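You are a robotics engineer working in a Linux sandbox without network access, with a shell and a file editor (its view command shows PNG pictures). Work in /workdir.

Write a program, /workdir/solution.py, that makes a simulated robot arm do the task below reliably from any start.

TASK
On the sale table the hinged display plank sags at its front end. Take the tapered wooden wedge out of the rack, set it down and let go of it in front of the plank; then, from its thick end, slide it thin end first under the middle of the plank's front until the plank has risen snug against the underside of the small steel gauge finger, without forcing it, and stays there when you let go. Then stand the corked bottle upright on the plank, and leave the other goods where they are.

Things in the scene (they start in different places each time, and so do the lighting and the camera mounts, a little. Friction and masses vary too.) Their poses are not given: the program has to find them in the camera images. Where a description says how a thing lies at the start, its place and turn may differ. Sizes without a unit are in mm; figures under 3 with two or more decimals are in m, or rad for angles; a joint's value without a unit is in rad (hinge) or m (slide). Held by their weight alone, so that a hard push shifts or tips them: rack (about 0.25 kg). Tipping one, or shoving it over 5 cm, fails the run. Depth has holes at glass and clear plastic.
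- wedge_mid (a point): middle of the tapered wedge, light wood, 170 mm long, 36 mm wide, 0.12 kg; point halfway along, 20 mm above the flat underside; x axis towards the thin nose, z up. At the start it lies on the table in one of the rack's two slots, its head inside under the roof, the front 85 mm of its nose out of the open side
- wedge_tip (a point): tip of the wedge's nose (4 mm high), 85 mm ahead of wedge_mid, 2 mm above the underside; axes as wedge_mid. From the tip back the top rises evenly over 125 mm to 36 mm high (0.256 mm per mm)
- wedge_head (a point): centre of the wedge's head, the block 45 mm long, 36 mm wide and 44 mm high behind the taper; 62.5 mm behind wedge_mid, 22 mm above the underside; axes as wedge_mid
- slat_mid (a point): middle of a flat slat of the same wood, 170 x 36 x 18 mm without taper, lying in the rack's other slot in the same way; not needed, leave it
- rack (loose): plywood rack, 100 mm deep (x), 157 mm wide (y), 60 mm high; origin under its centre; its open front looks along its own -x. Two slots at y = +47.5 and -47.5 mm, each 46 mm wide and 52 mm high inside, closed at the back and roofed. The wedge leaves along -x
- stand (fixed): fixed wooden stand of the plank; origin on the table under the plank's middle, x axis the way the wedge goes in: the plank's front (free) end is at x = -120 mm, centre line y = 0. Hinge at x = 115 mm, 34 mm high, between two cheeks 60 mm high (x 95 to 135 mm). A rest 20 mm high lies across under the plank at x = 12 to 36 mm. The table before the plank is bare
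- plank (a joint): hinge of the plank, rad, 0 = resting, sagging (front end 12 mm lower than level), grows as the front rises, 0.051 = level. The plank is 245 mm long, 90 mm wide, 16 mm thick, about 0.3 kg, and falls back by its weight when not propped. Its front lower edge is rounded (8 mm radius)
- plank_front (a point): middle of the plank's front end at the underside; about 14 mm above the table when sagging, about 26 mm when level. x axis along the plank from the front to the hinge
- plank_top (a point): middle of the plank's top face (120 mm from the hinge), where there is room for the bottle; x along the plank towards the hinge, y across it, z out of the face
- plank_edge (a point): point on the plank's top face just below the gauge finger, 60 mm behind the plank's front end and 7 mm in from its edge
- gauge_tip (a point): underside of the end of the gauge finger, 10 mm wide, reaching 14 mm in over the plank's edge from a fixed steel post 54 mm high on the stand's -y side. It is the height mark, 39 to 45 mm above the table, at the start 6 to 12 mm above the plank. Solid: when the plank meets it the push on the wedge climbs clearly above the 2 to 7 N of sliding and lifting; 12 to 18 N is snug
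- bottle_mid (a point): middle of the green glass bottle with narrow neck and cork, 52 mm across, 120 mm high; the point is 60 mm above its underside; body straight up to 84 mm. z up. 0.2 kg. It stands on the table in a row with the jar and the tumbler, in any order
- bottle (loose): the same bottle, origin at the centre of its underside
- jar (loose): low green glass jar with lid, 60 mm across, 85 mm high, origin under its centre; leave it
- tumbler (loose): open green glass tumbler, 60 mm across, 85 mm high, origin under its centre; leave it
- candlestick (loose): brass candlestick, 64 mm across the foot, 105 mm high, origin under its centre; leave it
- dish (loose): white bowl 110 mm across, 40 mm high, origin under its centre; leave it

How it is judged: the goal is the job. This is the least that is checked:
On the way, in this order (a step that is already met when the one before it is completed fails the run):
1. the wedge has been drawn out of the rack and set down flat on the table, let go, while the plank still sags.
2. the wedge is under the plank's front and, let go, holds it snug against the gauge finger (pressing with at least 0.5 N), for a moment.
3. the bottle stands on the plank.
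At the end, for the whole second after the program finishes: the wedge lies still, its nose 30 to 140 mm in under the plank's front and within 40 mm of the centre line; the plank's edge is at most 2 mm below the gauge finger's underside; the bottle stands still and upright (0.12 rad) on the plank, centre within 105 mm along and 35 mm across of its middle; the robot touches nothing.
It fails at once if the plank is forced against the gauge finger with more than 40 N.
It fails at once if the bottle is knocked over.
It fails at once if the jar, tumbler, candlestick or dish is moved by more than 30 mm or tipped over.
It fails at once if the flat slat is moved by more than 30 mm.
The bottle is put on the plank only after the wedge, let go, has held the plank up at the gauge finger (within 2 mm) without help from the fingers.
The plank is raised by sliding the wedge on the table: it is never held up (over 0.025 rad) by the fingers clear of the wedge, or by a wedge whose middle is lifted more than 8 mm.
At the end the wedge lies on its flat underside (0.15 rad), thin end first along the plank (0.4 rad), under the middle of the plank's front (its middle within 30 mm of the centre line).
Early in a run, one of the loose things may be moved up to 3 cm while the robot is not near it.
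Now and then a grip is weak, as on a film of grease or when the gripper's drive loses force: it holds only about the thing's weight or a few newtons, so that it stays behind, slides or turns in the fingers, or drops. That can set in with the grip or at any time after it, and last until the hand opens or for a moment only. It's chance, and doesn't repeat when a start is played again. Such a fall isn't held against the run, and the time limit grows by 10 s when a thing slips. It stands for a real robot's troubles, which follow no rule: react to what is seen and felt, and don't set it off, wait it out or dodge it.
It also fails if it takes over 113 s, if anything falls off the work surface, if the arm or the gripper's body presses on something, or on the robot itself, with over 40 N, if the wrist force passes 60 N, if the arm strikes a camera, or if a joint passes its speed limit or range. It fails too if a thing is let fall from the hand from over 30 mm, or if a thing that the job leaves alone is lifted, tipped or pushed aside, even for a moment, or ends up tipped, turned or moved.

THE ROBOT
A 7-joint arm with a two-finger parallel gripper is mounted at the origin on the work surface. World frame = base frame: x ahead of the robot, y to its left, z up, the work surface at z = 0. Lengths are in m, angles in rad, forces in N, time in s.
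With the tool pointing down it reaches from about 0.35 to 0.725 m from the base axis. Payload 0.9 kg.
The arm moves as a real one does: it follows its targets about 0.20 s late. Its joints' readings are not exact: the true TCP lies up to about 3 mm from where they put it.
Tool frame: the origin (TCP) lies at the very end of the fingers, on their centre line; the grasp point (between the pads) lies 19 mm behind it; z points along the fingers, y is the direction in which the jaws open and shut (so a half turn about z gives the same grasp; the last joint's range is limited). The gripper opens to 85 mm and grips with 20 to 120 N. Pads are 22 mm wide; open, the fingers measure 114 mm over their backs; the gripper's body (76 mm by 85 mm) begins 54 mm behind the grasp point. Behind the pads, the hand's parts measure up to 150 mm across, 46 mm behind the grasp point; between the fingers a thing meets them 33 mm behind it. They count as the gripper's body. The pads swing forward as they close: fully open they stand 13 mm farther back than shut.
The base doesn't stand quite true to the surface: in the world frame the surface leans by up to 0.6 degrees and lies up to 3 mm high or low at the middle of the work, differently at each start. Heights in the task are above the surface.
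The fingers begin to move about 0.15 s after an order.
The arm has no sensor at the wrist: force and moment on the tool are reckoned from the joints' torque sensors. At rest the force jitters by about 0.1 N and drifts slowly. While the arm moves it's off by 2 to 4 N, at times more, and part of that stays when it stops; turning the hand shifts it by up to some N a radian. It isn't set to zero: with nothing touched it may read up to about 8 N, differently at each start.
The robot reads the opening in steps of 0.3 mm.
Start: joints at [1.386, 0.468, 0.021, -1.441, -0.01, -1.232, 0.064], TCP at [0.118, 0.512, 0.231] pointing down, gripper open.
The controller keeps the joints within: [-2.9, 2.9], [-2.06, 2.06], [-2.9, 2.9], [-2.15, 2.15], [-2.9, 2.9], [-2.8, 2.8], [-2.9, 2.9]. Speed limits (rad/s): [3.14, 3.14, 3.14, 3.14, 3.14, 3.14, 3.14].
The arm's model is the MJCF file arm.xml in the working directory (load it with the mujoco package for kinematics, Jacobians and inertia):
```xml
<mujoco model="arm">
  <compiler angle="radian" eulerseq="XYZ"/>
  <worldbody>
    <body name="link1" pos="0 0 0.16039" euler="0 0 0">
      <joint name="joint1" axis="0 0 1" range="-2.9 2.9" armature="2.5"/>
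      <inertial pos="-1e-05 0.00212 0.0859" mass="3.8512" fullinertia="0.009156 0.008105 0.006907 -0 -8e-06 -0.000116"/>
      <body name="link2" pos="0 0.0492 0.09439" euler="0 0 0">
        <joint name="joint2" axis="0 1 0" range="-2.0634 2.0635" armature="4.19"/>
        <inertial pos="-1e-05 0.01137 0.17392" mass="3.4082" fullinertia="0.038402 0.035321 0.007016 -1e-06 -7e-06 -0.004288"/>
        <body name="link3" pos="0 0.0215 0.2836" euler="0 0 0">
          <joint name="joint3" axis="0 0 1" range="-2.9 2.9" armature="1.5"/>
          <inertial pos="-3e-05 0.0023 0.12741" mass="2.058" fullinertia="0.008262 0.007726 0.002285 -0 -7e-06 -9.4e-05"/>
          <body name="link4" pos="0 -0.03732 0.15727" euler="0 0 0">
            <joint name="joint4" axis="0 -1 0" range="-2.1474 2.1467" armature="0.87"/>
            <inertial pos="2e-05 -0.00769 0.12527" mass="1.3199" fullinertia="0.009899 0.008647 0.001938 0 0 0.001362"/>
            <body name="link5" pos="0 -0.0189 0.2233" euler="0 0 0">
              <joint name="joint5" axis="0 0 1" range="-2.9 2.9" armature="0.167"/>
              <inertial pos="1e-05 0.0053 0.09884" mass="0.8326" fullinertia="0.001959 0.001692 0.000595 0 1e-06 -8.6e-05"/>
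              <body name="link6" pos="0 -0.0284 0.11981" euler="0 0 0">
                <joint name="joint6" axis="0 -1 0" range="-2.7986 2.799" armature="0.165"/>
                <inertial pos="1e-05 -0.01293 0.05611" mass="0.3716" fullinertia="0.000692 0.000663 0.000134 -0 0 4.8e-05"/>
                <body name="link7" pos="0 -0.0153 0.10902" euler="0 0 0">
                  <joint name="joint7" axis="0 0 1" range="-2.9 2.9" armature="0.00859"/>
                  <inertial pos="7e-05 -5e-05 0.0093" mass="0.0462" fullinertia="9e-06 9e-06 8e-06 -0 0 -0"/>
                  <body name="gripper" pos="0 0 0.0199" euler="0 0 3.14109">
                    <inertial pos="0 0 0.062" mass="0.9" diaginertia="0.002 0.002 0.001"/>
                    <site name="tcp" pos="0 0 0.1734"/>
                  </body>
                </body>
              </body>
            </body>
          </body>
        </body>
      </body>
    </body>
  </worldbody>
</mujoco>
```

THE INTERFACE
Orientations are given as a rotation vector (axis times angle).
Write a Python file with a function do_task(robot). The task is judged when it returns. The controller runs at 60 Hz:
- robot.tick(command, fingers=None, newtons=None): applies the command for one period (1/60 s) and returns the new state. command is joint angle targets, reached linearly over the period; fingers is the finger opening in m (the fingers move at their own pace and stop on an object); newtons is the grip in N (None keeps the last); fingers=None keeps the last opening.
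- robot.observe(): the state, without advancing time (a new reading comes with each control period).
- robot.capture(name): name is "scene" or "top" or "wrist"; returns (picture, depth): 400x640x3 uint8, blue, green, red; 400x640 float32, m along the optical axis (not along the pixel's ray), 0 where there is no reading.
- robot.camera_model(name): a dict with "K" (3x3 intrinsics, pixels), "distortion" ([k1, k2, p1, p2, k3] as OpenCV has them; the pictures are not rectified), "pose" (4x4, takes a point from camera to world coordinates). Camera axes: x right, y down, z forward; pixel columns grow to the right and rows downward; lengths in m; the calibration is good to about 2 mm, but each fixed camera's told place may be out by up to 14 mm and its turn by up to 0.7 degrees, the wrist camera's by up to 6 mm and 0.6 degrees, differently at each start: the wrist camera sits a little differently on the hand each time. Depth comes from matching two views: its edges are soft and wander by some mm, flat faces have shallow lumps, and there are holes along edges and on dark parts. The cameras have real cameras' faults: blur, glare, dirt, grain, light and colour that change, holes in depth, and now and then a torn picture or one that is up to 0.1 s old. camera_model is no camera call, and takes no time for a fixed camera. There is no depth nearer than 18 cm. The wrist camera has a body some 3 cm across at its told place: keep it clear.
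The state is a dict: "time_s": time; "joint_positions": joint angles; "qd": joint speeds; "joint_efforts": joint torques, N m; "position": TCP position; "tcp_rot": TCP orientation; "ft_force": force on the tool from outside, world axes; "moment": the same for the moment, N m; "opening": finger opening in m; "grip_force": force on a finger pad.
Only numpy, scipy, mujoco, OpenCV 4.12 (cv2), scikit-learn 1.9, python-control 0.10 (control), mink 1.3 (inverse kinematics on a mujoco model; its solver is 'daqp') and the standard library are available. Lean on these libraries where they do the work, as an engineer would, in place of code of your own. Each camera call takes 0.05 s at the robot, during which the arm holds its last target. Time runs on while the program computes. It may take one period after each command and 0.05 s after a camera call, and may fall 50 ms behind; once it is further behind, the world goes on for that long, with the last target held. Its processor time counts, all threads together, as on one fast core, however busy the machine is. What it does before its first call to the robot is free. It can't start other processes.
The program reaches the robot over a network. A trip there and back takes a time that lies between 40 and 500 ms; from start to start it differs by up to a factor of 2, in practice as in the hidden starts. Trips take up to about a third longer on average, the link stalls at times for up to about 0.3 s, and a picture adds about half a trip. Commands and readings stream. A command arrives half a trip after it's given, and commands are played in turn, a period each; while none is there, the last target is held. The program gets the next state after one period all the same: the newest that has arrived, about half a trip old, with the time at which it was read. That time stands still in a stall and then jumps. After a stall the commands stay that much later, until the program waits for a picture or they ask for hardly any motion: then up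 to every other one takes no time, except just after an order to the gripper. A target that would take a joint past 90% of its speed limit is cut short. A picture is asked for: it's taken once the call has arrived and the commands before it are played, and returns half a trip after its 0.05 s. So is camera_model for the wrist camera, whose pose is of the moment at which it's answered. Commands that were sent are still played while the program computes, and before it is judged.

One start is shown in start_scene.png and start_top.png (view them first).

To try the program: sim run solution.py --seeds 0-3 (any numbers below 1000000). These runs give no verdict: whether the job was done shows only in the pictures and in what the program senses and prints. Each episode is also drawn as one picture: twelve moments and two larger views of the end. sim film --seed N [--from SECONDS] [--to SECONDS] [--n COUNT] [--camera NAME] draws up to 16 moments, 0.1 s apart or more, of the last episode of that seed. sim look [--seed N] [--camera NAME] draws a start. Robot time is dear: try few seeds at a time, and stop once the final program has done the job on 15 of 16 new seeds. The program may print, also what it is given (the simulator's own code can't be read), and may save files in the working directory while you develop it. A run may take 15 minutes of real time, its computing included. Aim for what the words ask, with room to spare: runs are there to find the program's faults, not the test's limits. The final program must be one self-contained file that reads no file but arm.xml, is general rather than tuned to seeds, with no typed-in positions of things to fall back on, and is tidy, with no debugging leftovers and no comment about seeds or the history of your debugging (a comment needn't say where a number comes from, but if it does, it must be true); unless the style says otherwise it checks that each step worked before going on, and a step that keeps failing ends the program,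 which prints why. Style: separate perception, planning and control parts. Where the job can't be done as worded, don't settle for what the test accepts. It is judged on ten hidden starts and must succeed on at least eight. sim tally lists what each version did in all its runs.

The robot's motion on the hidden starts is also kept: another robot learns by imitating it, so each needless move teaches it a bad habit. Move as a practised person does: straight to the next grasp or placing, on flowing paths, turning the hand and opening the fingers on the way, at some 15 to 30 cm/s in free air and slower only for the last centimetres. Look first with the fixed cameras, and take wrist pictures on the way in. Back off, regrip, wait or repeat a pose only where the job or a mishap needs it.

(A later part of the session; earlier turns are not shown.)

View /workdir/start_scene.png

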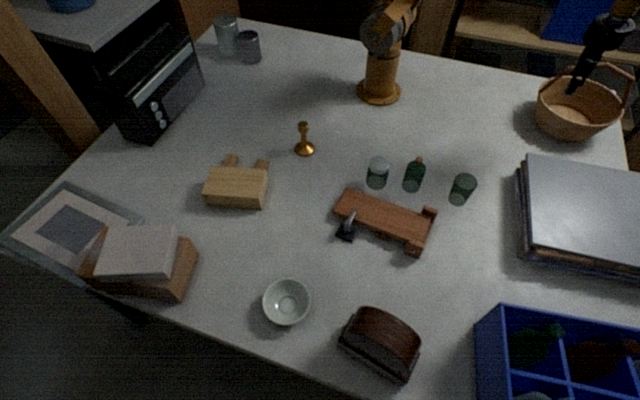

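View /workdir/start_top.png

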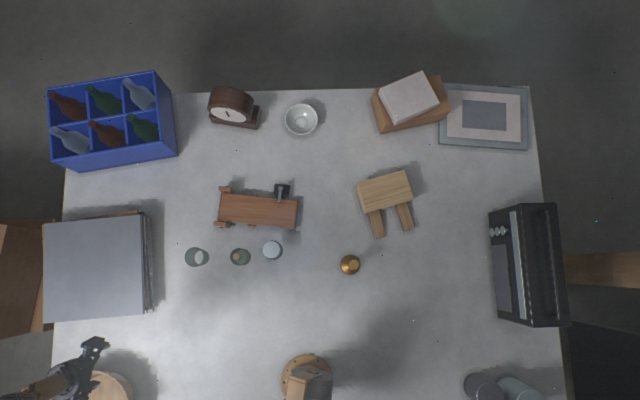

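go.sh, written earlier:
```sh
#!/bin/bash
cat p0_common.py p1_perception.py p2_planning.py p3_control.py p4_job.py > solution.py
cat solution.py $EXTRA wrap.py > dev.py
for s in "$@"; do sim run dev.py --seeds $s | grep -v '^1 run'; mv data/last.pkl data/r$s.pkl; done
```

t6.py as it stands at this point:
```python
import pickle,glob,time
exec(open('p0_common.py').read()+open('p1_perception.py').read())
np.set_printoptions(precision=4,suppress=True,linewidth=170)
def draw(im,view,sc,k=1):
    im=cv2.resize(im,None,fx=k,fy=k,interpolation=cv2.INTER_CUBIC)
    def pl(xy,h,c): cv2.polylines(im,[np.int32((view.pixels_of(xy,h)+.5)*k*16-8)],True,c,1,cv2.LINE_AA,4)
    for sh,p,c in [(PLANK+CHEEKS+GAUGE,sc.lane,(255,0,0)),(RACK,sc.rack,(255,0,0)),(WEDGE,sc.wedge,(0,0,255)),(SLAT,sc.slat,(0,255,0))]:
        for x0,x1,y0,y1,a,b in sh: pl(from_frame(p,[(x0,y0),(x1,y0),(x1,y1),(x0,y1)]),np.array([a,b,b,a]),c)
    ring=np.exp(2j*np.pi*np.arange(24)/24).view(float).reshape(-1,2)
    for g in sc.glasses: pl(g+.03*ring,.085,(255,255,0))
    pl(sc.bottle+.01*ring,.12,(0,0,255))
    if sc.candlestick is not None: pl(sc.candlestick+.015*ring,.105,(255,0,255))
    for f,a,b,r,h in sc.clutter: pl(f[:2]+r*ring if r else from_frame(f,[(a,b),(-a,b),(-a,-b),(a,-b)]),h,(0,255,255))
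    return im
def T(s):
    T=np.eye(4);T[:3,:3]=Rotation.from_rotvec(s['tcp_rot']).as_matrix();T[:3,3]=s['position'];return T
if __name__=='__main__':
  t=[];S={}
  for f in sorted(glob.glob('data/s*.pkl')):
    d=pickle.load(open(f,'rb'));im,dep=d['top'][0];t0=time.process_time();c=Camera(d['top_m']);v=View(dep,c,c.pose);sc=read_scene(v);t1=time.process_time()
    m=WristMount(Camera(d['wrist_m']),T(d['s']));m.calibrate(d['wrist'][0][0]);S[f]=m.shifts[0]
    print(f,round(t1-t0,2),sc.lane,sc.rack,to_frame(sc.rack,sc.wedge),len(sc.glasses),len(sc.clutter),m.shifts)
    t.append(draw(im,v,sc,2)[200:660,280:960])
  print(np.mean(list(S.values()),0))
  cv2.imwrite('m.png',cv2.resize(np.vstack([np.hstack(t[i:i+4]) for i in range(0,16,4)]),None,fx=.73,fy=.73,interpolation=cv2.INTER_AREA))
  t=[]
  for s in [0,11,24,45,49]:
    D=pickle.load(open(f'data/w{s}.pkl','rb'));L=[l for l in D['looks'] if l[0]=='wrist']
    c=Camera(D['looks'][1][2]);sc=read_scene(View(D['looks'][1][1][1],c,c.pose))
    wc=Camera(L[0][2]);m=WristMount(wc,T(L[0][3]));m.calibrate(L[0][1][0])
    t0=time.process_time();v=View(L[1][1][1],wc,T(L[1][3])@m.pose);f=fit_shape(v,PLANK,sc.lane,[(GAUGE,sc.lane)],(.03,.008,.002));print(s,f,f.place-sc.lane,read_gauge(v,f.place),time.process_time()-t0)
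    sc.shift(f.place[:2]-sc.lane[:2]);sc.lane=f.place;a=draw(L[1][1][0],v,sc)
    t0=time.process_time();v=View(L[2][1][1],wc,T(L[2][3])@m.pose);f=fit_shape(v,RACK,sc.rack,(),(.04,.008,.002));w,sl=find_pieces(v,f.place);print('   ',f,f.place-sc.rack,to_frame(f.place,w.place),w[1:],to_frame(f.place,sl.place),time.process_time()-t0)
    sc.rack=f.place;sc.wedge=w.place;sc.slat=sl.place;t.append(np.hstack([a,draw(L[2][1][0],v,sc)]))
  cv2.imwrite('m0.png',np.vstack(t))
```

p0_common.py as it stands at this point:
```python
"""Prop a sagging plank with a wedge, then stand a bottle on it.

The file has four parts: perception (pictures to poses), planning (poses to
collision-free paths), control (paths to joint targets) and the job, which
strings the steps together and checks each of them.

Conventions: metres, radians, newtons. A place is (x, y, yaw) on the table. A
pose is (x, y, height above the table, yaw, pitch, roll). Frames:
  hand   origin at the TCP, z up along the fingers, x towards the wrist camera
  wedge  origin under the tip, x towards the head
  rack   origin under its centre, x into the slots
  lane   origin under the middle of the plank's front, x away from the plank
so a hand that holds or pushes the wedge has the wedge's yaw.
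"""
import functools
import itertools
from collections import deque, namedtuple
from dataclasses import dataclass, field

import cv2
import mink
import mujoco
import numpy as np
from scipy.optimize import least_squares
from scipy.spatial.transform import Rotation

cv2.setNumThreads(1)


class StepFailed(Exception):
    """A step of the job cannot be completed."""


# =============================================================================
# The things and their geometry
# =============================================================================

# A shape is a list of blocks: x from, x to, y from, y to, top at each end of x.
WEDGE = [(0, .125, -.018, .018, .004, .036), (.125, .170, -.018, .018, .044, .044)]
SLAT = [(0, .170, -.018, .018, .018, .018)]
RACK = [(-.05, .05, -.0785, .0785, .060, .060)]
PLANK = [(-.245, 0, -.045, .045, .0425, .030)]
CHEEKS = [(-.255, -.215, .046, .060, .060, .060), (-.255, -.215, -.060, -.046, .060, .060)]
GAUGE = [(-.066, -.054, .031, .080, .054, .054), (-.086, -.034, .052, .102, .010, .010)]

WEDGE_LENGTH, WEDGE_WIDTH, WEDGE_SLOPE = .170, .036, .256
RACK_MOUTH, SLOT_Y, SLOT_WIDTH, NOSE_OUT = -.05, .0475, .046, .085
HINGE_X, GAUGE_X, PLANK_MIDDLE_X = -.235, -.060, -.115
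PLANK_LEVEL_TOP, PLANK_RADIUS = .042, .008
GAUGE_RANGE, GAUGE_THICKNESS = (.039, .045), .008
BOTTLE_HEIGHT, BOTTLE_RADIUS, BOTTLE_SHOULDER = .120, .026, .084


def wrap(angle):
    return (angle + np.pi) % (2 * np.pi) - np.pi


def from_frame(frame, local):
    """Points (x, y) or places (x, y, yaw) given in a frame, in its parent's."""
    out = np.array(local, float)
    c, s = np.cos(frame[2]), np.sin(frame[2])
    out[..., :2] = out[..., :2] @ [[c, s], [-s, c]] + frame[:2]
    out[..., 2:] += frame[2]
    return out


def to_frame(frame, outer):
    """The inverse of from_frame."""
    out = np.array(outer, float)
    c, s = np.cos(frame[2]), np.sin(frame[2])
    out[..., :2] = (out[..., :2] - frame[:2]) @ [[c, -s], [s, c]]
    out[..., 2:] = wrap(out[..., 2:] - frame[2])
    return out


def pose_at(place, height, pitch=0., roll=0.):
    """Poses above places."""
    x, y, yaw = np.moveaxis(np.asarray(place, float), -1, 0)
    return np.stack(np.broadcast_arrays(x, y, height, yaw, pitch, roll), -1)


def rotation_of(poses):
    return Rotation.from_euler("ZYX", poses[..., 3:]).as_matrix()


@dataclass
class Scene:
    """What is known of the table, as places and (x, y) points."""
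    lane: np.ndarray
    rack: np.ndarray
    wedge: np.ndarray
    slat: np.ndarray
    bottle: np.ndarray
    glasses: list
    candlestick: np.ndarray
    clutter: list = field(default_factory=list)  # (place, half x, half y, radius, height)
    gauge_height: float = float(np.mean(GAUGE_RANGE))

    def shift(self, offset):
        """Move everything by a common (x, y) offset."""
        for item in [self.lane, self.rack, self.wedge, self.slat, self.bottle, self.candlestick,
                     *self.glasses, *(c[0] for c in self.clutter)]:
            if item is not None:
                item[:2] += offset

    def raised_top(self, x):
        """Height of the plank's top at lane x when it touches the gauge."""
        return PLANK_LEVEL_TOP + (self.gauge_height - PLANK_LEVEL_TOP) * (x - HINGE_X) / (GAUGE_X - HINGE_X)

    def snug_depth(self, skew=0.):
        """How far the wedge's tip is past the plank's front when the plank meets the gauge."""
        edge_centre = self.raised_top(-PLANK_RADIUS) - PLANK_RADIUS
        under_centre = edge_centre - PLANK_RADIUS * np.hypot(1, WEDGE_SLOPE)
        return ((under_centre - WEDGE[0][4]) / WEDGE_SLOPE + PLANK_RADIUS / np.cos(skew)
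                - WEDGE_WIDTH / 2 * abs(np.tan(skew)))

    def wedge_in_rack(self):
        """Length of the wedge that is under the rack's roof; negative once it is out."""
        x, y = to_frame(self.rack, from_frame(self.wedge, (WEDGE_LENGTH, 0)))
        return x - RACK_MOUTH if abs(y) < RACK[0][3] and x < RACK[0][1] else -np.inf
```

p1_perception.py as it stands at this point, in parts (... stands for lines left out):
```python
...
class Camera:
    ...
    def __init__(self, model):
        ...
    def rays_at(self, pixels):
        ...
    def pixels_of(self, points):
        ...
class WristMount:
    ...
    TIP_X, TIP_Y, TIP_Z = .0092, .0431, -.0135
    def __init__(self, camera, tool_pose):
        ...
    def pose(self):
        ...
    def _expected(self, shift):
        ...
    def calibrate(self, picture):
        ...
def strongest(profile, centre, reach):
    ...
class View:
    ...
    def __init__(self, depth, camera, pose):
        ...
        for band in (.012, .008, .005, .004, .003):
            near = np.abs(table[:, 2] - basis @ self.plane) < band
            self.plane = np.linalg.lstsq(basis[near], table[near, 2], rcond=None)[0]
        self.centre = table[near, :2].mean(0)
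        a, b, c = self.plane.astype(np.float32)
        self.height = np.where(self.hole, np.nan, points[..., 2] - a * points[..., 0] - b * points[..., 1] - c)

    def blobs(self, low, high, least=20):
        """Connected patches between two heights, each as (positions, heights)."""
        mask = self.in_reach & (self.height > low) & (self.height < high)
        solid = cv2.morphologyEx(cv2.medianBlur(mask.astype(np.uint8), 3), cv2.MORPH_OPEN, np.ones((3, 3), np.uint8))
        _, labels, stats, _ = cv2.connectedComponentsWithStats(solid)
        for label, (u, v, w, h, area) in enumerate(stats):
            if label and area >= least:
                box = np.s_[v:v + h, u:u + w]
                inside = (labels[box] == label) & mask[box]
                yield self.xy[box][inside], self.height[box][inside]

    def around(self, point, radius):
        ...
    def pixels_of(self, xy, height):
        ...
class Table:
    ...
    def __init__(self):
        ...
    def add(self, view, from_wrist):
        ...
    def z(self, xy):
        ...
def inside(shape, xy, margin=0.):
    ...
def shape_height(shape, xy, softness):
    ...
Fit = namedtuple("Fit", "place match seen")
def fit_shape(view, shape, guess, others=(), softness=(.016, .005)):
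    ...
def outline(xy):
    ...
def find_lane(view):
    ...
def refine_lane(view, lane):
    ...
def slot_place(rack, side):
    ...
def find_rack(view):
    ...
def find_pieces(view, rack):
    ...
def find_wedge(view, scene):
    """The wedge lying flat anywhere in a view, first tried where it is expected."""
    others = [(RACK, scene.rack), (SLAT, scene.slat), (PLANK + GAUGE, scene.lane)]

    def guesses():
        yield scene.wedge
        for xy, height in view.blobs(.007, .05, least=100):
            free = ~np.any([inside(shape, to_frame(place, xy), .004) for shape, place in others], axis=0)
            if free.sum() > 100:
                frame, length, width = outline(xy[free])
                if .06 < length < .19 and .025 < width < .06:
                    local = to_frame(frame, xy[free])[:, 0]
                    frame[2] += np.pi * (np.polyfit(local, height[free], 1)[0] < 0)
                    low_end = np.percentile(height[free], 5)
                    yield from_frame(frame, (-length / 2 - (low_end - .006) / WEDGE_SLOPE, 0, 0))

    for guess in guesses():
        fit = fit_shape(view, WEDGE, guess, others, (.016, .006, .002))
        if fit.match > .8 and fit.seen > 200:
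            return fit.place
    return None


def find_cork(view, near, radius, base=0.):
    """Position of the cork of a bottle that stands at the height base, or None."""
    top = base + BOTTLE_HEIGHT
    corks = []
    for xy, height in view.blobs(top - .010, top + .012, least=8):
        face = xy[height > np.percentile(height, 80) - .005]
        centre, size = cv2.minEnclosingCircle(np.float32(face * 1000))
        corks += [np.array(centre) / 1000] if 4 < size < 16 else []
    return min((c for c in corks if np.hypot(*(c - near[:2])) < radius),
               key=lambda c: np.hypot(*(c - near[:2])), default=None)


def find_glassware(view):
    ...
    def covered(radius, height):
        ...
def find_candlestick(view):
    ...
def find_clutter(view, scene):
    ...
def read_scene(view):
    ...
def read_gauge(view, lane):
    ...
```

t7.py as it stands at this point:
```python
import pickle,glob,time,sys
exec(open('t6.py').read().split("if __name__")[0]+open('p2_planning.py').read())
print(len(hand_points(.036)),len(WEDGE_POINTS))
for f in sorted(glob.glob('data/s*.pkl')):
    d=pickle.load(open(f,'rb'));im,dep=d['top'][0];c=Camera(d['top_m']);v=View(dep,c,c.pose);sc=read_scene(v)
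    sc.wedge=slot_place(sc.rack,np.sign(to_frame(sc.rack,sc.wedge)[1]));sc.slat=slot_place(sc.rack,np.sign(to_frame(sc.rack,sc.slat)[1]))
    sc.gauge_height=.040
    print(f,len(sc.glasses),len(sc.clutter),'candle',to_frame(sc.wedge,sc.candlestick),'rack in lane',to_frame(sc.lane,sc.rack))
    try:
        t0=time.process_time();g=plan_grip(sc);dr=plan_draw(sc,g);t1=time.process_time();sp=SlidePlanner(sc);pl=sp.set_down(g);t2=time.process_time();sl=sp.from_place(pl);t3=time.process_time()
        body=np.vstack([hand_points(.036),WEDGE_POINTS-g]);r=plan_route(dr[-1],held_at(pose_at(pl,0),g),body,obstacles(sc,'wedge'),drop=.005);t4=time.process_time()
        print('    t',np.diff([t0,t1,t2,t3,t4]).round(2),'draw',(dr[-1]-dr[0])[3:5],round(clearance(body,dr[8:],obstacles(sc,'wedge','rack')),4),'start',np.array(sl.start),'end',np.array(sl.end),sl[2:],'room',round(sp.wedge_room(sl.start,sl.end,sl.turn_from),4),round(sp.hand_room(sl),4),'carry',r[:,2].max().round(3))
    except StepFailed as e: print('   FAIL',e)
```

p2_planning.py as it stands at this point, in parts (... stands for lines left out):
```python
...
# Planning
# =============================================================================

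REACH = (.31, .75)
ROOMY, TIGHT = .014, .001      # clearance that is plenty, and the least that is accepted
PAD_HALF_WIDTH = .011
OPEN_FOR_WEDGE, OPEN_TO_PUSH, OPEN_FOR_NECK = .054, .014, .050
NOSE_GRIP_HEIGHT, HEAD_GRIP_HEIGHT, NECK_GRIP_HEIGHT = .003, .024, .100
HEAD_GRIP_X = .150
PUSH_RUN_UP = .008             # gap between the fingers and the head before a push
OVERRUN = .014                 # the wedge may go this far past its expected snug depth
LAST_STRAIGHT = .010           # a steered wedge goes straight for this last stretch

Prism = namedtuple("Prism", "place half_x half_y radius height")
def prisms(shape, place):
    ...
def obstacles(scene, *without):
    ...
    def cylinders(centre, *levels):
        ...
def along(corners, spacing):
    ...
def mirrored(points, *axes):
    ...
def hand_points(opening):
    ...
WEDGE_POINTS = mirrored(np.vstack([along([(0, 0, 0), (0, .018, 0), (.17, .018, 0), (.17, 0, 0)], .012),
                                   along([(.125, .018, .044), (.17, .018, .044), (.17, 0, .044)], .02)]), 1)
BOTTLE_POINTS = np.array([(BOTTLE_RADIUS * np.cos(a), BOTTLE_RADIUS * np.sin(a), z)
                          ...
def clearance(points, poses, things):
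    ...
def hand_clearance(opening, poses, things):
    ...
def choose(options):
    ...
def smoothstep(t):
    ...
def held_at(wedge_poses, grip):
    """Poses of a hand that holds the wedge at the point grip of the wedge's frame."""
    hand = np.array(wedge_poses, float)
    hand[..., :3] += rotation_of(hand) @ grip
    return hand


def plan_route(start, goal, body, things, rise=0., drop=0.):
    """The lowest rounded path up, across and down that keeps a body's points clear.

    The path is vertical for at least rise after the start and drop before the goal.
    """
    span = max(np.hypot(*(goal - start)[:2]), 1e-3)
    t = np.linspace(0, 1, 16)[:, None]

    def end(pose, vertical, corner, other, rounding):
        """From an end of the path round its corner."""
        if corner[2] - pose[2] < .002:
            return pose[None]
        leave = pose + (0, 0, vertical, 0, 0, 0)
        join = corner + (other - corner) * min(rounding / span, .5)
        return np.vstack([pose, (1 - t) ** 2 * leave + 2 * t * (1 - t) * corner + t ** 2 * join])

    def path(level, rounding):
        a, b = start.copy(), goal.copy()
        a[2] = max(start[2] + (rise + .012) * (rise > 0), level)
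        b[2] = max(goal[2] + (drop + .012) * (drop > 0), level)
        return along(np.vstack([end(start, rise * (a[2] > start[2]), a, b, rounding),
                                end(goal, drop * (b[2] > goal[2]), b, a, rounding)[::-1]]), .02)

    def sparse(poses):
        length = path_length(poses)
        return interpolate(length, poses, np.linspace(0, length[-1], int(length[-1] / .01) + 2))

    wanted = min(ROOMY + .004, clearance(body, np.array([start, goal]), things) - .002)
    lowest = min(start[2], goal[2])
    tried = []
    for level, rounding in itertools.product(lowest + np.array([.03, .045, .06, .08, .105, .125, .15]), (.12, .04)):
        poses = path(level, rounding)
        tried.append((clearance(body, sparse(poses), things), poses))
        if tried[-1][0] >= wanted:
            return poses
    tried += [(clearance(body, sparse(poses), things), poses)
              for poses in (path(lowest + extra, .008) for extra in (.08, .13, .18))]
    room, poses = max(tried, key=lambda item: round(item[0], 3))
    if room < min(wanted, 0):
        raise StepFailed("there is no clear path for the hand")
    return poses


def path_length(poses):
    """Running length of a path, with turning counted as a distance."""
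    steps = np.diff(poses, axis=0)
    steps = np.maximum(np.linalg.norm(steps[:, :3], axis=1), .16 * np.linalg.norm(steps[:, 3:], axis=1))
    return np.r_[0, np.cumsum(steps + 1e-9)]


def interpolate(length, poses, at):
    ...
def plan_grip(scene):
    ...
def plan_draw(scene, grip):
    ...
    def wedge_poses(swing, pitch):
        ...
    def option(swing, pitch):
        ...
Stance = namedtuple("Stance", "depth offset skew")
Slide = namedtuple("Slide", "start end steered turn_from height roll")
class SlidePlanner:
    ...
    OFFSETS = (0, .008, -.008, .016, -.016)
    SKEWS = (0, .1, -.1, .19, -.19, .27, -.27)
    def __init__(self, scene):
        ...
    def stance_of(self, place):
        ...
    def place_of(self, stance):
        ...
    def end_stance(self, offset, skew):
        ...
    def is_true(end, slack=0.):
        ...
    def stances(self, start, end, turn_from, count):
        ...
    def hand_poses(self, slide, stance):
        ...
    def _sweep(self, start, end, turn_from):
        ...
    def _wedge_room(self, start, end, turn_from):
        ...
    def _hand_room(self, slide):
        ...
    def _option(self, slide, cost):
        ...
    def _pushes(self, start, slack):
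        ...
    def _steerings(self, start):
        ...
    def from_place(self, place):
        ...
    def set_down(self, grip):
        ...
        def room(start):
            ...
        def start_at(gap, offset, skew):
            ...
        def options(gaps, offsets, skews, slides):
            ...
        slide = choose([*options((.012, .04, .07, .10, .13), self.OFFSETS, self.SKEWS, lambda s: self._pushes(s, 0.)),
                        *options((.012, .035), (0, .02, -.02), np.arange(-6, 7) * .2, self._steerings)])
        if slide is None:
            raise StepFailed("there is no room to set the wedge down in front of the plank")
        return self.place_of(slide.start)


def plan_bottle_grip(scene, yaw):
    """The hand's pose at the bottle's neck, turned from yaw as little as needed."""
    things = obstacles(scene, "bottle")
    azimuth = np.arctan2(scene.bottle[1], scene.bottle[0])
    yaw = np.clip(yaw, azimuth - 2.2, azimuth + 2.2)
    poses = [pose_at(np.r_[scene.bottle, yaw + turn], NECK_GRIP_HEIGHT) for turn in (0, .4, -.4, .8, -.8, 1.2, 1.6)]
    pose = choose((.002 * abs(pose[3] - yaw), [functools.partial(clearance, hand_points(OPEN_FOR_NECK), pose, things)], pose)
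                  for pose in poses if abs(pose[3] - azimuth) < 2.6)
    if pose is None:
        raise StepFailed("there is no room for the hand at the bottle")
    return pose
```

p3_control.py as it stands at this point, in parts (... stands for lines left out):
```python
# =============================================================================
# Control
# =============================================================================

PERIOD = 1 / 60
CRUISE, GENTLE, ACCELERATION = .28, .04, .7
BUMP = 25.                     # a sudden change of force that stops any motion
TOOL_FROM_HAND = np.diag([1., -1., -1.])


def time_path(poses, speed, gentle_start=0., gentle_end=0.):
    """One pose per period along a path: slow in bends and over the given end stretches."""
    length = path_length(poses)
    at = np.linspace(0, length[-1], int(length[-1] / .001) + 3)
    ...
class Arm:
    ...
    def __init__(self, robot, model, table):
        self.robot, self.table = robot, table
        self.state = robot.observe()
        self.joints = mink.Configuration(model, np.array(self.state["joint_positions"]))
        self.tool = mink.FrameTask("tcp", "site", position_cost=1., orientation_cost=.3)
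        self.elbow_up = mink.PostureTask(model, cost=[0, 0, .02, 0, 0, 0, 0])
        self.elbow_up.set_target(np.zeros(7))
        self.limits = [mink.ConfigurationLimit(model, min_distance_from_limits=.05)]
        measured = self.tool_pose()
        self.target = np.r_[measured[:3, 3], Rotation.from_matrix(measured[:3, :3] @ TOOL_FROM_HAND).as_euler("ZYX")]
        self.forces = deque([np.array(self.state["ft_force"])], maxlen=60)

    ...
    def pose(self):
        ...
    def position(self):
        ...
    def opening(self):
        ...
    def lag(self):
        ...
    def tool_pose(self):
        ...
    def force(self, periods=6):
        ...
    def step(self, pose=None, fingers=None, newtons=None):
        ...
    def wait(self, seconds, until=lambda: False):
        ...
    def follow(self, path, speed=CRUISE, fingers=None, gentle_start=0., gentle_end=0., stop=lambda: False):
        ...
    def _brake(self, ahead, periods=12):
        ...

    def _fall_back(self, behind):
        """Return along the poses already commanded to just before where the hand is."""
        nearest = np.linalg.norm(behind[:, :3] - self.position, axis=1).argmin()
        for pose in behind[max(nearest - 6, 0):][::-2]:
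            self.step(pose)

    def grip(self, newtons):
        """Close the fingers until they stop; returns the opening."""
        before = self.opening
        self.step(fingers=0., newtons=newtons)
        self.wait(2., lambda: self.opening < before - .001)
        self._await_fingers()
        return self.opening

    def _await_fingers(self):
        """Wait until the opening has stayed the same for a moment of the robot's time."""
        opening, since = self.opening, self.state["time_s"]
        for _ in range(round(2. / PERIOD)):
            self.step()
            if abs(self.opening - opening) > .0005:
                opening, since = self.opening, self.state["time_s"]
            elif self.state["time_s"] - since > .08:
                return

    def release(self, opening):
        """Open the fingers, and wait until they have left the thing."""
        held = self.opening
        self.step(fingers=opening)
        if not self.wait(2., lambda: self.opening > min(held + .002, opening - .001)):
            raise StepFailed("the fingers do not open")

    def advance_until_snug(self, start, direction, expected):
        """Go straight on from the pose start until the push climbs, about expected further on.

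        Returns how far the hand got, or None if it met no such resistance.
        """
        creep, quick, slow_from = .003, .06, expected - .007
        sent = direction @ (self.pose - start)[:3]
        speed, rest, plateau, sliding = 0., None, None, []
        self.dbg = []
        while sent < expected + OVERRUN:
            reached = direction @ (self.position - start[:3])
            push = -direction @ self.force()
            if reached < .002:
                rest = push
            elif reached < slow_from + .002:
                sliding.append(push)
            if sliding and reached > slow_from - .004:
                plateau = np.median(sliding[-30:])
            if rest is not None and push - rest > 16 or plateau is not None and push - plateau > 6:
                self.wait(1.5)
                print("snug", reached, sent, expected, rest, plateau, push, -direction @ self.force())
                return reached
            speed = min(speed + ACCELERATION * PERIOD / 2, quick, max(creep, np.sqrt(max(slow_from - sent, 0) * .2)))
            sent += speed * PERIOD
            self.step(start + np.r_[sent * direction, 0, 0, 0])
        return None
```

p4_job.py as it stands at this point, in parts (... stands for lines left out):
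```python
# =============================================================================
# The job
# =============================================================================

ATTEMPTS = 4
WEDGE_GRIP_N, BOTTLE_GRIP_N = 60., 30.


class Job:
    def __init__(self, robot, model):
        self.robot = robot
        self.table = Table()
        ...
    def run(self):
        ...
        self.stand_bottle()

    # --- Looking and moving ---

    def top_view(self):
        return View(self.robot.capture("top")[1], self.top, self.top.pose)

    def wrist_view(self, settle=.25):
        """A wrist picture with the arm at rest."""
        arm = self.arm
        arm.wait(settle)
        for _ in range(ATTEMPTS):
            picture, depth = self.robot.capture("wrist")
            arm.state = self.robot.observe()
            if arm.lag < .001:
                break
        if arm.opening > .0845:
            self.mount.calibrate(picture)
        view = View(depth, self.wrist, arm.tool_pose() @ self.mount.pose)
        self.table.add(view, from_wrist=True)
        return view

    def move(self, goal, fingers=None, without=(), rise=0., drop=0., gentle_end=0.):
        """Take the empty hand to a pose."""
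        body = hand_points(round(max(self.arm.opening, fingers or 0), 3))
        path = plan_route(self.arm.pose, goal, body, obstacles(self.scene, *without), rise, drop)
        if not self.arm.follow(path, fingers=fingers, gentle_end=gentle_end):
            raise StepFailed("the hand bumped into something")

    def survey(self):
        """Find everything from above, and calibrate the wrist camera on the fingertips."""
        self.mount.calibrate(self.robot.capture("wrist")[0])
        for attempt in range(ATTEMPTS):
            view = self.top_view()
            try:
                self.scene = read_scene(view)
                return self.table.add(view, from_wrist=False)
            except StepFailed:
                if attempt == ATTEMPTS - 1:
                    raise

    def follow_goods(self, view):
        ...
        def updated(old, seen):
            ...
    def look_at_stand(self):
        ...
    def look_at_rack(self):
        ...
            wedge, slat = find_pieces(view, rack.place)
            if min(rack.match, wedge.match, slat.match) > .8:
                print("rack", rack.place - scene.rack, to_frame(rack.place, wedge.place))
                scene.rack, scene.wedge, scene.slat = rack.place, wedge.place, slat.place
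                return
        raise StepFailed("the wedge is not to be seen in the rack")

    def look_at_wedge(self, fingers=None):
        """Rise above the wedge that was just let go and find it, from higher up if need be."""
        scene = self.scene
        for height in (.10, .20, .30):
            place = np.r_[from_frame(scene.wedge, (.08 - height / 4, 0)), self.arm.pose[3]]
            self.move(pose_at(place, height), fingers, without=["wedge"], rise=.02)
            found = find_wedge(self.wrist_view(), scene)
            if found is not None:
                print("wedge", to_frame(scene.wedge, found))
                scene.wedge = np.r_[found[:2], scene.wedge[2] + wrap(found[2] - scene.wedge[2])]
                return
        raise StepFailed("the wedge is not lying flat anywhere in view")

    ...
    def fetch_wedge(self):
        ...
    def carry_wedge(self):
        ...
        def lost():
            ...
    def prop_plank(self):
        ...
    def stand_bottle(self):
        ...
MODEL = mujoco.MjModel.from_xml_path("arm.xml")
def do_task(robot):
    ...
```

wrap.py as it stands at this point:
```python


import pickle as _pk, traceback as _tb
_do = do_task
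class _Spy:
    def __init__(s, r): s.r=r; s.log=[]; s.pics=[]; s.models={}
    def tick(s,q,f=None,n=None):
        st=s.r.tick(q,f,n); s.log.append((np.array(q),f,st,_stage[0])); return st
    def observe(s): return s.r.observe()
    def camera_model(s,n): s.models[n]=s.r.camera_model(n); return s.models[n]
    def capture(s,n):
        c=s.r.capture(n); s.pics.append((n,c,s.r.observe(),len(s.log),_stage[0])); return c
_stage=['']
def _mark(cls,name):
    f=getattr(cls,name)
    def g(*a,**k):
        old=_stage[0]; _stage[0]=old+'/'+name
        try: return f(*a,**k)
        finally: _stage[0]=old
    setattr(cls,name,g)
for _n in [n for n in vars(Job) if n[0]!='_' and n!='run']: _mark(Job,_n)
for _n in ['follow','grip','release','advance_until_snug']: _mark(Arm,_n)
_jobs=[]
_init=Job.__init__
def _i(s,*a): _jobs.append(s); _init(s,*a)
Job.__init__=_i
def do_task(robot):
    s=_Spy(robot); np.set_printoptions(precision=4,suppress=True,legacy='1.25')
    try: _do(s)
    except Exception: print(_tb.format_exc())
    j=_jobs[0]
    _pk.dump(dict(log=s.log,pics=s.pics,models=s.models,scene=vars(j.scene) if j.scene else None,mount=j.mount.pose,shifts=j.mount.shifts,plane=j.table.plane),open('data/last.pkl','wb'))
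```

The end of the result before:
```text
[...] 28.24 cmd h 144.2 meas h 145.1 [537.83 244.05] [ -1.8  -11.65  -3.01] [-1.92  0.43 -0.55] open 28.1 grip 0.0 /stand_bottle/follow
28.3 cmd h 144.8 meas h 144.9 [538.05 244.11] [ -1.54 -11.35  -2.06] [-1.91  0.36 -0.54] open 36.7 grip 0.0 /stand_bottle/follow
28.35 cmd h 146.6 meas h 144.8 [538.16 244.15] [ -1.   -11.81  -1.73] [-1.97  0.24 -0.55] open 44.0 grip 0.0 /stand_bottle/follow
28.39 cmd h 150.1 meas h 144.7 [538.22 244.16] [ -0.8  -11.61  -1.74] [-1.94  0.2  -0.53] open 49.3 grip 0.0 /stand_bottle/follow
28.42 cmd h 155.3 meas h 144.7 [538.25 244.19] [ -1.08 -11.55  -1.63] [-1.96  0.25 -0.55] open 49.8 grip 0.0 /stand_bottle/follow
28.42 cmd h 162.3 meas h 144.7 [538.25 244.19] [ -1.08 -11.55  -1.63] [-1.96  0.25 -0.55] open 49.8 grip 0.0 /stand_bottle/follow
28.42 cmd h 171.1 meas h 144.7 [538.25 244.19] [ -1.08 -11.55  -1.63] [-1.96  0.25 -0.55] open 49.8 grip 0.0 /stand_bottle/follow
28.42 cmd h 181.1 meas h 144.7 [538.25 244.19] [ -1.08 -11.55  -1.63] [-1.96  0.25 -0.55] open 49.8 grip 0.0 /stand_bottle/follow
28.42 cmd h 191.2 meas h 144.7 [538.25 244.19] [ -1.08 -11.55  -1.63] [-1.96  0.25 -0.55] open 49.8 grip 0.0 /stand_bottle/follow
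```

```bash
cd /workdir; python - <<'E'
import re
def sub(f,a,b):
    s=open(f).read(); assert a in s,(f,a); open(f,'w').write(s.replace(a,b))
def between(f,a,b,new):
    s=open(f).read(); i=s.index(a); j=s.index(b,i) if b else len(s); open(f,'w').write(s[:i]+new+s[j:])
sub('p0_common.py','(.039, .045), .008','(.039, .045), .010')
P='p1_perception.py'
sub(P,'''    def blobs(self, low, high, least=20):
        """Connected patches between two heights, each as (positions, heights)."""
        mask = self.in_reach & (self.height > low) & (self.height < high)
''','''    def blobs(self, low, high, least, others=()):
        """Connected patches between two heights, off other (shape, place)s, as (positions, heights)."""
        mask = self.in_reach & (self.height > low) & (self.height < high)
        for shape, place in others:
            mask[mask] = ~inside(shape, to_frame(place, self.xy[mask]), .004)
''')
between(P,'        for xy, height in view.blobs(.007, .05, least=100):','    for guess in guesses():','''        for xy, height in view.blobs(.007, .05, 100, others):
            frame, length, width = outline(xy)
            if .04 < length < .19 and .025 < width < .065:
                for end in (frame, frame + (0, 0, np.pi)):
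                    low_end = np.median(height[to_frame(end, xy)[:, 0] < .006 - length / 2])
                    yield from_frame(end, (.003 - length / 2 - (low_end - WEDGE[0][4]) / WEDGE_SLOPE, 0, 0))

''')
sub(P,'''def find_cork(''','''def head_sink(picture, camera, mount, grip):
    """How far the held wedge's head is below its place in the hand, from its apparent width.

    The hand is too near for depth. The head sinks if the wedge turns or slides in the fingers.
    """
    top = WEDGE[1][4] - grip[2]
    corners = np.array([[(x - grip[0], y, -top) for y in (-WEDGE_WIDTH / 2, WEDGE_WIDTH / 2)] for x in (.145, .135)])
    px = camera.pixels_of((corners - mount[:3, 3]) @ mount[:3, :3])
    first, last = px[..., 1].mean(1).astype(int).clip(0)
    left, right = px[..., 0].mean(0)
    band = cv2.medianBlur(picture, 3)[first:last + 1].mean(0, dtype=np.float32) + 10
    wood = cv2.GaussianBlur((band[:, 2] - band[:, 0]) / band.sum(1), (1, 0), sigmaX=0, sigmaY=1.5).ravel()
    edge = np.gradient(wood)
    width = strongest(-edge, right, 14) - strongest(edge, left + 8, 22)
    return (-mount[2, 3] - top) * ((right - left) / width - 1)


def find_cork(''')
P='p2_planning.py'
between(P,'def plan_route(','def path_length','''def plan_route(start, goal, body, things, rise=0., drop=0., laden=False):
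    """A low, rounded path up, across and down that keeps a body's points clear.

    It is vertical for at least rise after the start and drop before the goal. A
    laden hand goes round things rather than over them, so that a load that slips
    does not fall far or onto something.
    """
    across = (goal - start)[:2]
    span = max(np.hypot(*across), 1e-3)
    sideways = np.array([-across[1], across[0], 0, 0, 0, 0]) / span
    t = np.linspace(0, 1, 16)[:, None]

    def corner(pose, vertical, above, join):
        if above[2] - pose[2] < .002:
            return pose[None]
        leave = pose + (0, 0, vertical, 0, 0, 0)
        return np.vstack([pose, (1 - t) ** 2 * leave + 2 * t * (1 - t) * above + t ** 2 * join])

    def path(level, rounding, bow=0., early=0.):
        a, b = start.copy(), goal.copy()
        a[2] = max(start[2] + (rise + .012) * (rise > 0), level)
        b[2] = max(goal[2] + (drop + .012) * (drop > 0), level)
        share = min(rounding / span, .5)
        w = np.linspace(share * (a[2] - start[2] >= .002), 1 - share * (b[2] - goal[2] >= .002), 24)[:, None]
        middle = a + w * (b - a) + 4 * w * (1 - w) * bow * sideways
        middle[:, 3:] += w * (1 - w) * early * (b - a)[3:]
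        return np.vstack([corner(start, rise, a, middle[0]), middle, corner(goal, drop, b, middle[-1])[::-1]])

    def room(poses):
        length = path_length(poses)
        return clearance(body, interpolate(length, poses, np.linspace(0, length[-1], int(length[-1] / .012) + 2)), things)

    wanted = min(ROOMY, clearance(body, np.array([start, goal]), things) - .002)
    levels = min(start[2], goal[2]) + np.array([.032, .045, .062, .078, .103, .123, .15])
    bows, timings = ((0, .03, -.03, .06, -.06, .1, -.1), (0, 1, -1)) if laden else ((0,), (0,))
    options = itertools.product(levels, (.12, .04), bows, timings if abs(goal[3] - start[3]) > .3 else (0,))
    for option in sorted(options, key=lambda o: o[0] - .05 * o[1] + .4 * abs(o[2]) + .002 * abs(o[3])):
        if abs(option[2]) < .45 * span and room(path(*option)) >= wanted:
            return path(*option)
    poses = max((path(level, .008) for level in levels[3:]), key=lambda p: round(room(p), 3))
    if room(poses) < min(wanted, 0):
        raise StepFailed("there is no clear path for the hand")
    return poses


''')
sub(P,'= .003, .024, .100','= .0035, .024, .100')
P='p3_control.py'
between(P,'    def advance_until_snug',None,'''    def advance_until_snug(self, direction, expected):
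        """Push straight on until the load climbs to snug, which should happen about expected further on.

        The arm is springy and its readings come late, so near the end the speed is
        in proportion to the load still missing. Returns whether the load came.
        """
        start = self.pose
        slow_from = expected - .004
        sent = speed = 0.
        idle, sliding = [-direction @ self.force(20)], []
        while True:
            reached = direction @ (self.position - start[:3])
            push = -direction @ self.force()
            if reached < .004:
                idle.append(push)
            elif slow_from - .025 < reached < slow_from - .002:
                sliding.append(push)
            zero = np.median(idle)
            if len(sliding) > 8:
                zero = np.clip(zero, *(np.median(sliding) - SLIDING_LOAD[::-1]))
            missing = SNUG_LOAD - (push - zero)
            if missing < 2.5:
                self.dbg=(reached-expected,sent-expected,np.median(idle),zero,np.median(sliding or [0]))
                return True
            if reached > expected + OVERRUN - .005 or sent > expected + OVERRUN + .008:
                return False
            wanted = max(missing * .00038, min(np.sqrt(max(slow_from - sent, 0) * .15), .07))
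            speed = min(speed + ACCELERATION * PERIOD / 2, wanted)
            sent += speed * PERIOD
            self.step(start + np.r_[sent * direction, 0, 0, 0])


''')
sub(P,"TOOL_FROM_HAND = np","SLIDING_LOAD, SNUG_LOAD = np.array([2., 7.]), 14.5\nTOOL_FROM_HAND = np")
sub(P,'''        held = self.opening
''','''        held = self.opening
        self.wait(.08)
''')
P='p4_job.py'
sub(P,"WEDGE_GRIP_N, BOTTLE_GRIP_N = 60., 30.","NOSE_GRIP_N, HEAD_GRIP_N, NECK_GRIP_N = 45., 22., 28.")
between(P,'    def wrist_view(','    def survey','''    def wrist_view(self, settle=.3):
        """A wrist picture with the arm at rest."""
        arm = self.arm
        arm.wait(settle)
        for _ in range(ATTEMPTS):
            picture, depth = self.robot.capture("wrist")
            arm.state = self.robot.observe()
            if arm.lag < .0018:
                break
        if arm.opening > .0845:
            self.mount.calibrate(picture)
        view = View(depth, self.wrist, arm.tool_pose() @ self.mount.pose)
        self.table.add(view, from_wrist=True)
        return view

    def move(self, goal, fingers=None, without=(), rise=0., drop=0., gentle_end=0., back_off=0.):
        """Take the empty hand to a pose, if asked first backing off along its own x."""
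        start = held_at(self.arm.pose, (back_off, 0, 0))
        body = hand_points(round(max(self.arm.opening, fingers or 0), 3))
        path = plan_route(start, goal, body, obstacles(self.scene, *without), rise, drop)
        if not self.arm.follow(path, fingers=fingers, gentle_end=gentle_end):
            raise StepFailed("the hand bumped into something")

''')
between(P,'    def look_at_wedge(','MODEL = ','''    def look_at_wedge(self, after_mishap=False):
        """Rise above the wedge that was just let go and find it, from higher up if need be."""
        scene = self.scene
        for height in (.17, .28) if after_mishap else (.10, .18, .28):
            place = np.r_[from_frame(scene.wedge, (.10 - height / 3, 0)), self.arm.pose[3]]
            self.move(pose_at(within_reach(place), height), without=["wedge"], rise=.02)
            view = self.wrist_view()
            if after_mishap:
                self.follow_rack(view)
            found = find_wedge(view, scene)
            if found is not None:
                print("wedge", to_frame(scene.wedge, found))
                scene.wedge = found
                return
        raise StepFailed("the wedge is not lying flat anywhere in view")

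    def follow_rack(self, view):
        """Update the rack and the slat if a view shows them: a slip may have nudged them."""
        scene = self.scene
        rack = fit_shape(view, RACK, scene.rack, softness=(.016, .006, .002))
        slat = fit_shape(view, SLAT, scene.slat, [(RACK, rack.place)], (.008, .002))
        if min(rack.match, slat.match) > .9 and min(rack.seen / 4, slat.seen) > 1000:
            scene.rack, scene.slat = rack.place, slat.place

    def gauge_gap(self, back_off):
        """Rise above the plank's front, measure the gap under the gauge and find the wedge."""
        scene = self.scene
        place = np.r_[from_frame(scene.lane, (-.05, 0)), self.arm.pose[3]]
        self.move(pose_at(place, .14), without=["wedge"], rise=.025, back_off=back_off)
        for _ in range(ATTEMPTS):
            view = self.wrist_view()
            gauge = read_gauge(view, scene.lane)
            if gauge:
                found = find_wedge(view, scene)
                print("gauge", gauge, found is not None and SlidePlanner(scene).stance_of(found))
                return gauge[0] - gauge[1], found
        raise StepFailed("the gauge is not to be seen")

    def look_at_bottle(self, fingers=None):
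        """Rise above the bottle and find its cork; returns the height that it stands on."""
        scene, arm = self.scene, self.arm
        plank_top = scene.raised_top(PLANK_MIDDLE_X)
        for extra in (0, .09):
            over_plank = inside(PLANK, to_frame(scene.lane, scene.bottle), .01)
            place = np.r_[scene.bottle, comfortable_yaw(scene.bottle, arm.pose[3])]
            self.move(pose_at(place, BOTTLE_HEIGHT + .055 + plank_top * over_plank + extra), fingers, without=["bottle"])
            view = self.wrist_view()
            for base in (0., plank_top):
                cork = find_cork(view, scene.bottle, .06 + extra, base)
                if cork is not None:
                    print("cork", cork - scene.bottle, base)
                    scene.bottle = cork
                    return base and scene.raised_top(to_frame(scene.lane, cork)[0])
        raise StepFailed("the bottle is not standing upright anywhere in view")

    # --- The steps ---

    def fetch_wedge(self):
        """Bring the wedge in front of the plank and let go of it there."""
        for _ in range(ATTEMPTS):
            arrived = self.carry_wedge()
            self.arm.release(OPEN_FOR_WEDGE)
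            self.look_at_wedge(after_mishap=not arrived)
            if self.scene.wedge_in_rack() < 0 and SlidePlanner(self.scene).from_place(self.scene.wedge):
                return
            print("The wedge slipped on the way; taking it again.")
        raise StepFailed("the wedge could not be brought in front of the plank")

    def carry_wedge(self):
        """Grip the wedge, draw it out and set it down. Returns False if it slips."""
        arm, scene = self.arm, self.scene
        scene.wedge[2] = jaw_yaw(scene.wedge)
        grip = plan_grip(scene)
        draw = plan_draw(scene, grip)
        goal = SlidePlanner(scene).set_down(grip)
        body = np.vstack([hand_points(WEDGE_WIDTH), WEDGE_POINTS - grip])
        self.move(draw[0], OPEN_FOR_WEDGE, without=["wedge"], drop=.02, gentle_end=.008)
        arm.start_grip(NOSE_GRIP_N)
        route = plan_route(draw[-1], held_at(pose_at(goal, 0), grip), body, obstacles(scene, "wedge"), drop=.004, laden=True)
        arm.await_grip()

        def lost():
            return arm.opening < WEDGE_WIDTH - .006

        if lost() or not arm.follow(draw, speed=.12, stop=lost):
            return False
        sink = head_sink(self.robot.capture("wrist")[0], self.wrist, self.mount.pose, grip)
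        print("sink", sink)
        if sink > .0055:
            arm.follow([pose_at(arm.pose[[0, 1, 3]], grip[2])], speed=GENTLE)
            arrived = False
        else:
            arrived = arm.follow(route, gentle_end=.01, stop=lost)
        scene.wedge = from_frame(arm.pose[[0, 1, 3]], (-grip[0], 0, 0))
        return arrived

    def prop_plank(self):
        """Slide the wedge in until the plank stays up against the gauge."""
        scene = self.scene
        for _ in range(ATTEMPTS):
            planner = SlidePlanner(scene)
            slide = planner.from_place(scene.wedge)
            if slide is None:
                raise StepFailed("there is no way to slide the wedge in from where it lies")
            print(slide)
            snug = self.steer_in(planner, slide) if slide.steered else self.push_in(planner, slide)
            scene.wedge = planner.place_of(slide.end)
            gap, wedge = self.gauge_gap(back_off=0 if slide.steered else .011)
            if wedge is None:
                self.look_at_wedge(after_mishap=True)
            else:
                scene.wedge = wedge
            if snug and gap < .0009:
                if not planner.is_true(planner.stance_of(scene.wedge), slack=.010):
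                    raise StepFailed("the wedge went in askew")
                return
            print(f"The plank is not snug (gap {gap * 1000:.1f} mm); sliding the wedge on.")
        raise StepFailed("the plank does not stay up against the gauge")

    def advance(self, distance):
        """Drive the wedge straight on until the plank is snug; returns whether that was felt."""
        yaw = self.arm.pose[3]
        snug = self.arm.advance_until_snug(-np.array([np.cos(yaw), np.sin(yaw), 0]), distance)
        print("snug", snug, np.array(getattr(self.arm,'dbg',0)))
        return snug

    def push_in(self, planner, slide):
        start = slide.start._replace(depth=slide.start.depth - PUSH_RUN_UP)
        self.move(planner.hand_poses(slide, start), OPEN_TO_PUSH, drop=.01)
        return self.advance(slide.end.depth - start.depth)

    def steer_in(self, planner, slide):
        arm = self.arm
        way = planner.stances(slide.start, slide.end, slide.turn_from, 40)
        poses = planner.hand_poses(slide, way)
        self.move(poses[0], OPEN_FOR_WEDGE, without=["wedge"], drop=.025, gentle_end=.008)
        arm.start_grip(HEAD_GRIP_N)
        arm.await_grip()
        snug = arm.follow(poses, speed=.07) and self.advance(slide.end.depth - way.depth[-1])
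        arm.release(WEDGE_WIDTH + .012)
        return snug

    def stand_bottle(self):
        """Carry the bottle by its neck to the middle of the plank."""
        scene = self.scene
        base = self.look_at_bottle(OPEN_FOR_NECK)
        for _ in range(ATTEMPTS):
            self.carry_bottle(base)
            self.arm.release(OPEN_FOR_NECK)
            base = self.look_at_bottle()
            x, y = to_frame(scene.lane, scene.bottle)
            if base and abs(x - PLANK_MIDDLE_X) < .07 and abs(y) < .018:
                return
            print("The bottle slipped on the way; taking it again.")
        raise StepFailed("the bottle could not be stood on the plank")

    def carry_bottle(self, base):
        """Grip the bottle that stands at the height base and set it on the plank; ends early if it slips."""
        arm, scene = self.arm, self.scene
        pose = plan_bottle_grip(scene, arm.pose[3]) + (0, 0, base, 0, 0, 0)
        self.move(pose, without=["bottle"], drop=.025, gentle_end=.005)
        arm.start_grip(NECK_GRIP_N)
        spot = from_frame(scene.lane, (PLANK_MIDDLE_X, 0))
        goal = pose_at(np.r_[spot, comfortable_yaw(spot, pose[3])], scene.raised_top(PLANK_MIDDLE_X) + NECK_GRIP_HEIGHT)
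        body = np.vstack([hand_points(NECK_WIDTH), BOTTLE_POINTS - (0, 0, NECK_GRIP_HEIGHT)])
        route = plan_route(pose, goal, body, obstacles(scene, "bottle"), .005, .008, laden=True)
        arm.await_grip()
        seen = [pose[:2]]

        def lost():
            if arm.opening > NECK_WIDTH - .006:
                seen.append(arm.position[:2])
            return arm.opening <= NECK_WIDTH - .006

        arrived = not lost() and arm.follow(route, speed=.22, gentle_end=.012, stop=lost)
        scene.bottle = spot if arrived else seen[-1]


''')
P='p3_control.py'
between(P,'    def grip(self','        """Wait until the opening has','''    def start_grip(self, newtons):
        self.before_grip = self.opening
        self.step(fingers=0., newtons=newtons)

    def await_grip(self):
        """Wait until the closing fingers have come to a stop."""
        if not self.wait(2., lambda: self.opening < self.before_grip - .001):
            raise StepFailed("the fingers do not close")
''')
sub(P,'''        """Wait until the opening has stayed the same for a moment of the robot's time."""
''','')
sub(P,"        self.forces = deque(","        self.before_grip = self.opening\n        self.forces = deque(")
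sub('p0_common.py',"BOTTLE_HEIGHT, BOTTLE_RADIUS, BOTTLE_SHOULDER = .120, .026, .084","BOTTLE_HEIGHT, BOTTLE_RADIUS, BOTTLE_SHOULDER, NECK_WIDTH = .120, .026, .084, .020")
P='p2_planning.py'
sub(P,'''    yaw = np.clip(yaw, azimuth - 2.2, azimuth + 2.2)
''','')
sub(P,'''def plan_bottle_grip(''','''def comfortable_yaw(point, yaw):
    """The nearest yaw to the given one that keeps the last joint well inside its range."""
    azimuth = np.arctan2(point[1], point[0])
    return np.clip(yaw, azimuth - 2.5, azimuth + 2.5)


def within_reach(place):
    """The nearest place from which the hand can look down."""
    radius = np.hypot(*place[:2])
    xy = place[:2] * np.clip(radius, REACH[0] + .02, REACH[1] - .07) / radius
    return np.r_[xy, comfortable_yaw(xy, place[2])]


def plan_bottle_grip(''')
sub('p4_job.py',"        scene.wedge[2] = jaw_yaw(scene.wedge)\n","")
sub('wrap.py',"'grip','release'","'await_grip','release'")
sub('t7.py',"drop=.005)","drop=.004,laden=True)")
E
OMP_NUM_THREADS=1 python t7.py | grep -v ^data | awk '{print $1,$2,$3,$4,$5,$NF}'; ./go.sh 1 15 11
```

```text
152 47    47
t [0. 0.06 0. 0.27] 0.126
t [0. 0.06 0. 0.39] 0.106
t [0. 0.16 0. 0.02] 0.036
t [0.01 0.12 0. 0.13] 0.126
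t [0.01 0.77 0.05 0.23] 0.106
t [0. 0.11 0. 0. 0.036
t [0. 0.07 0.01 0.29] 0.126
t [0. 0.06 0. 0.01] 0.036
t [0.01 0.14 0.01 0.32] 0.126
t [0. 0.1 0. 0.33] 0.082
t [0. 0.1 0. 0.21] 0.106
t [0. 0.06 0. 0.27] 0.126
t [0. 0.14 0.01 0.02] 0.036
t [0. 0.12 0. 0.02] 0.036
t [0. 0.06 0. 0.21] 0.106
t [0.01 0.21 0.01 0.2 0.106
t [0. 0.13 0. 0.27] 0.126
t [0. 0.15 0.01 0.3 0.106
seed 1: ran (34.52 s, 0.72 s of it while the program computed)
  peaks (forces smoothed over 0.04 s; joint_speed as a share of its limit): {'wrist_N': 21.65, 'joint_speed': 0.56}
  printed:
    gauge (0.043769136, 0.03286440318686552) [ 0.0085 -0.0218]
    rack [-0.0039  0.0045  0.0009] [-0.1309  0.0484 -0.0004]
    sink 0.0033863779518141564
    wedge [ 0.0024  0.0012 -0.0116]
    Slide(start=Stance(depth=-0.014395802298061866, offset=0.0013551530923633969, skew=-0.011632847925932666), end=Stance(depth=0.10168503667773625, offset=0.0013551530923633969, skew=-0.011632847925932666), steered=False, turn_from=0.0, height=0.016, roll=0)
    snug True [ 0.0007  0.0053 -5.3252 -5.3252 -2.6557]
    gauge (0.04376038, 0.04352547777066199) Stance(depth=0.10223468944572224, offset=0.0017718588719245838, skew=-0.016523239887422658)
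    cork [-0.001   0.0041] 0.0
    cork [-0.0021  0.0006] 0.04321312
seed 1 drawn, picture: /workdir/pics/film_25_1.png
seed 15: ran (37.23 s, 0.84 s of it while the program computed)
  peaks (forces smoothed over 0.04 s; joint_speed as a share of its limit): {'wrist_N': 19.03, 'joint_speed': 0.63}
  printed:
    gauge (0.043124914, 0.03287944955254437) [-0.0029 -0.006 ]
    rack [-0.001  -0.0018  0.0103] [-0.1317  0.0488 -0.0179]
    sink 0.0020693906498485577
    wedge [ 0.0014  0.001  -0.0038]
    Slide(start=Stance(depth=-0.02898608535939956, offset=-0.01862874930165115, skew=-0.6037748748793348), end=Stance(depth=0.09862963954275358, offset=-0.008, skew=0), steered=True, turn_from=0.4, height=0.024, roll=0.0)
    snug True [0.0011 0.0136 9.4856 9.4856 0.    ]
    gauge (0.042784415, 0.04297370597798986) Stance(depth=0.10020636645276944, offset=-0.007358877590264805, skew=-0.01669388309913744)
    cork [0.0022 0.0059] 0.0
    Stopped: the bottle is not standing upright anywhere in view.
seed 15 drawn, picture: /workdir/pics/film_26_15.png
seed 11: ran (39.52 s, 0.51 s of it while the program computed)
  peaks (forces smoothed over 0.04 s; joint_speed as a share of its limit): {'wrist_N': 21.4, 'joint_speed': 0.57}
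  printed:
    gauge (0.039615095, 0.03301295975256406) [ 0.0095 -0.0012]
    rack [ 0.0016  0.0024 -0.0164] [-0.131   0.0481 -0.0109]
    sink 0.003841664158690498
    wedge [ 0.0024 -0.0011  0.0105]
    Slide(start=Stance(depth=-0.07947657307006753, offset=-0.002026847554705835, skew=-0.2594537704334834), end=Stance(depth=0.07634467981160813, offset=-0.002026847554705835, skew=-0.2594537704334834), steered=False, turn_from=0.0, height=0.028, roll=0)
    snug True [ 0.0054  0.0078 -4.0994 -4.0994 -0.2551]
    gauge (0.039680563, 0.03984590533116471) Stance(depth=0.08152122643419141, offset=-0.001561211971113221, skew=-0.2735871228658162)
    cork [0.003  0.0044] 0.0
    cork [0.0009 0.0014] 0.0
    The bottle slipped on the way; taking it again.
    Stopped: the bottle is not standing upright anywhere in view.
seed 11 drawn, picture: /workdir/pics/film_27_11.png
```

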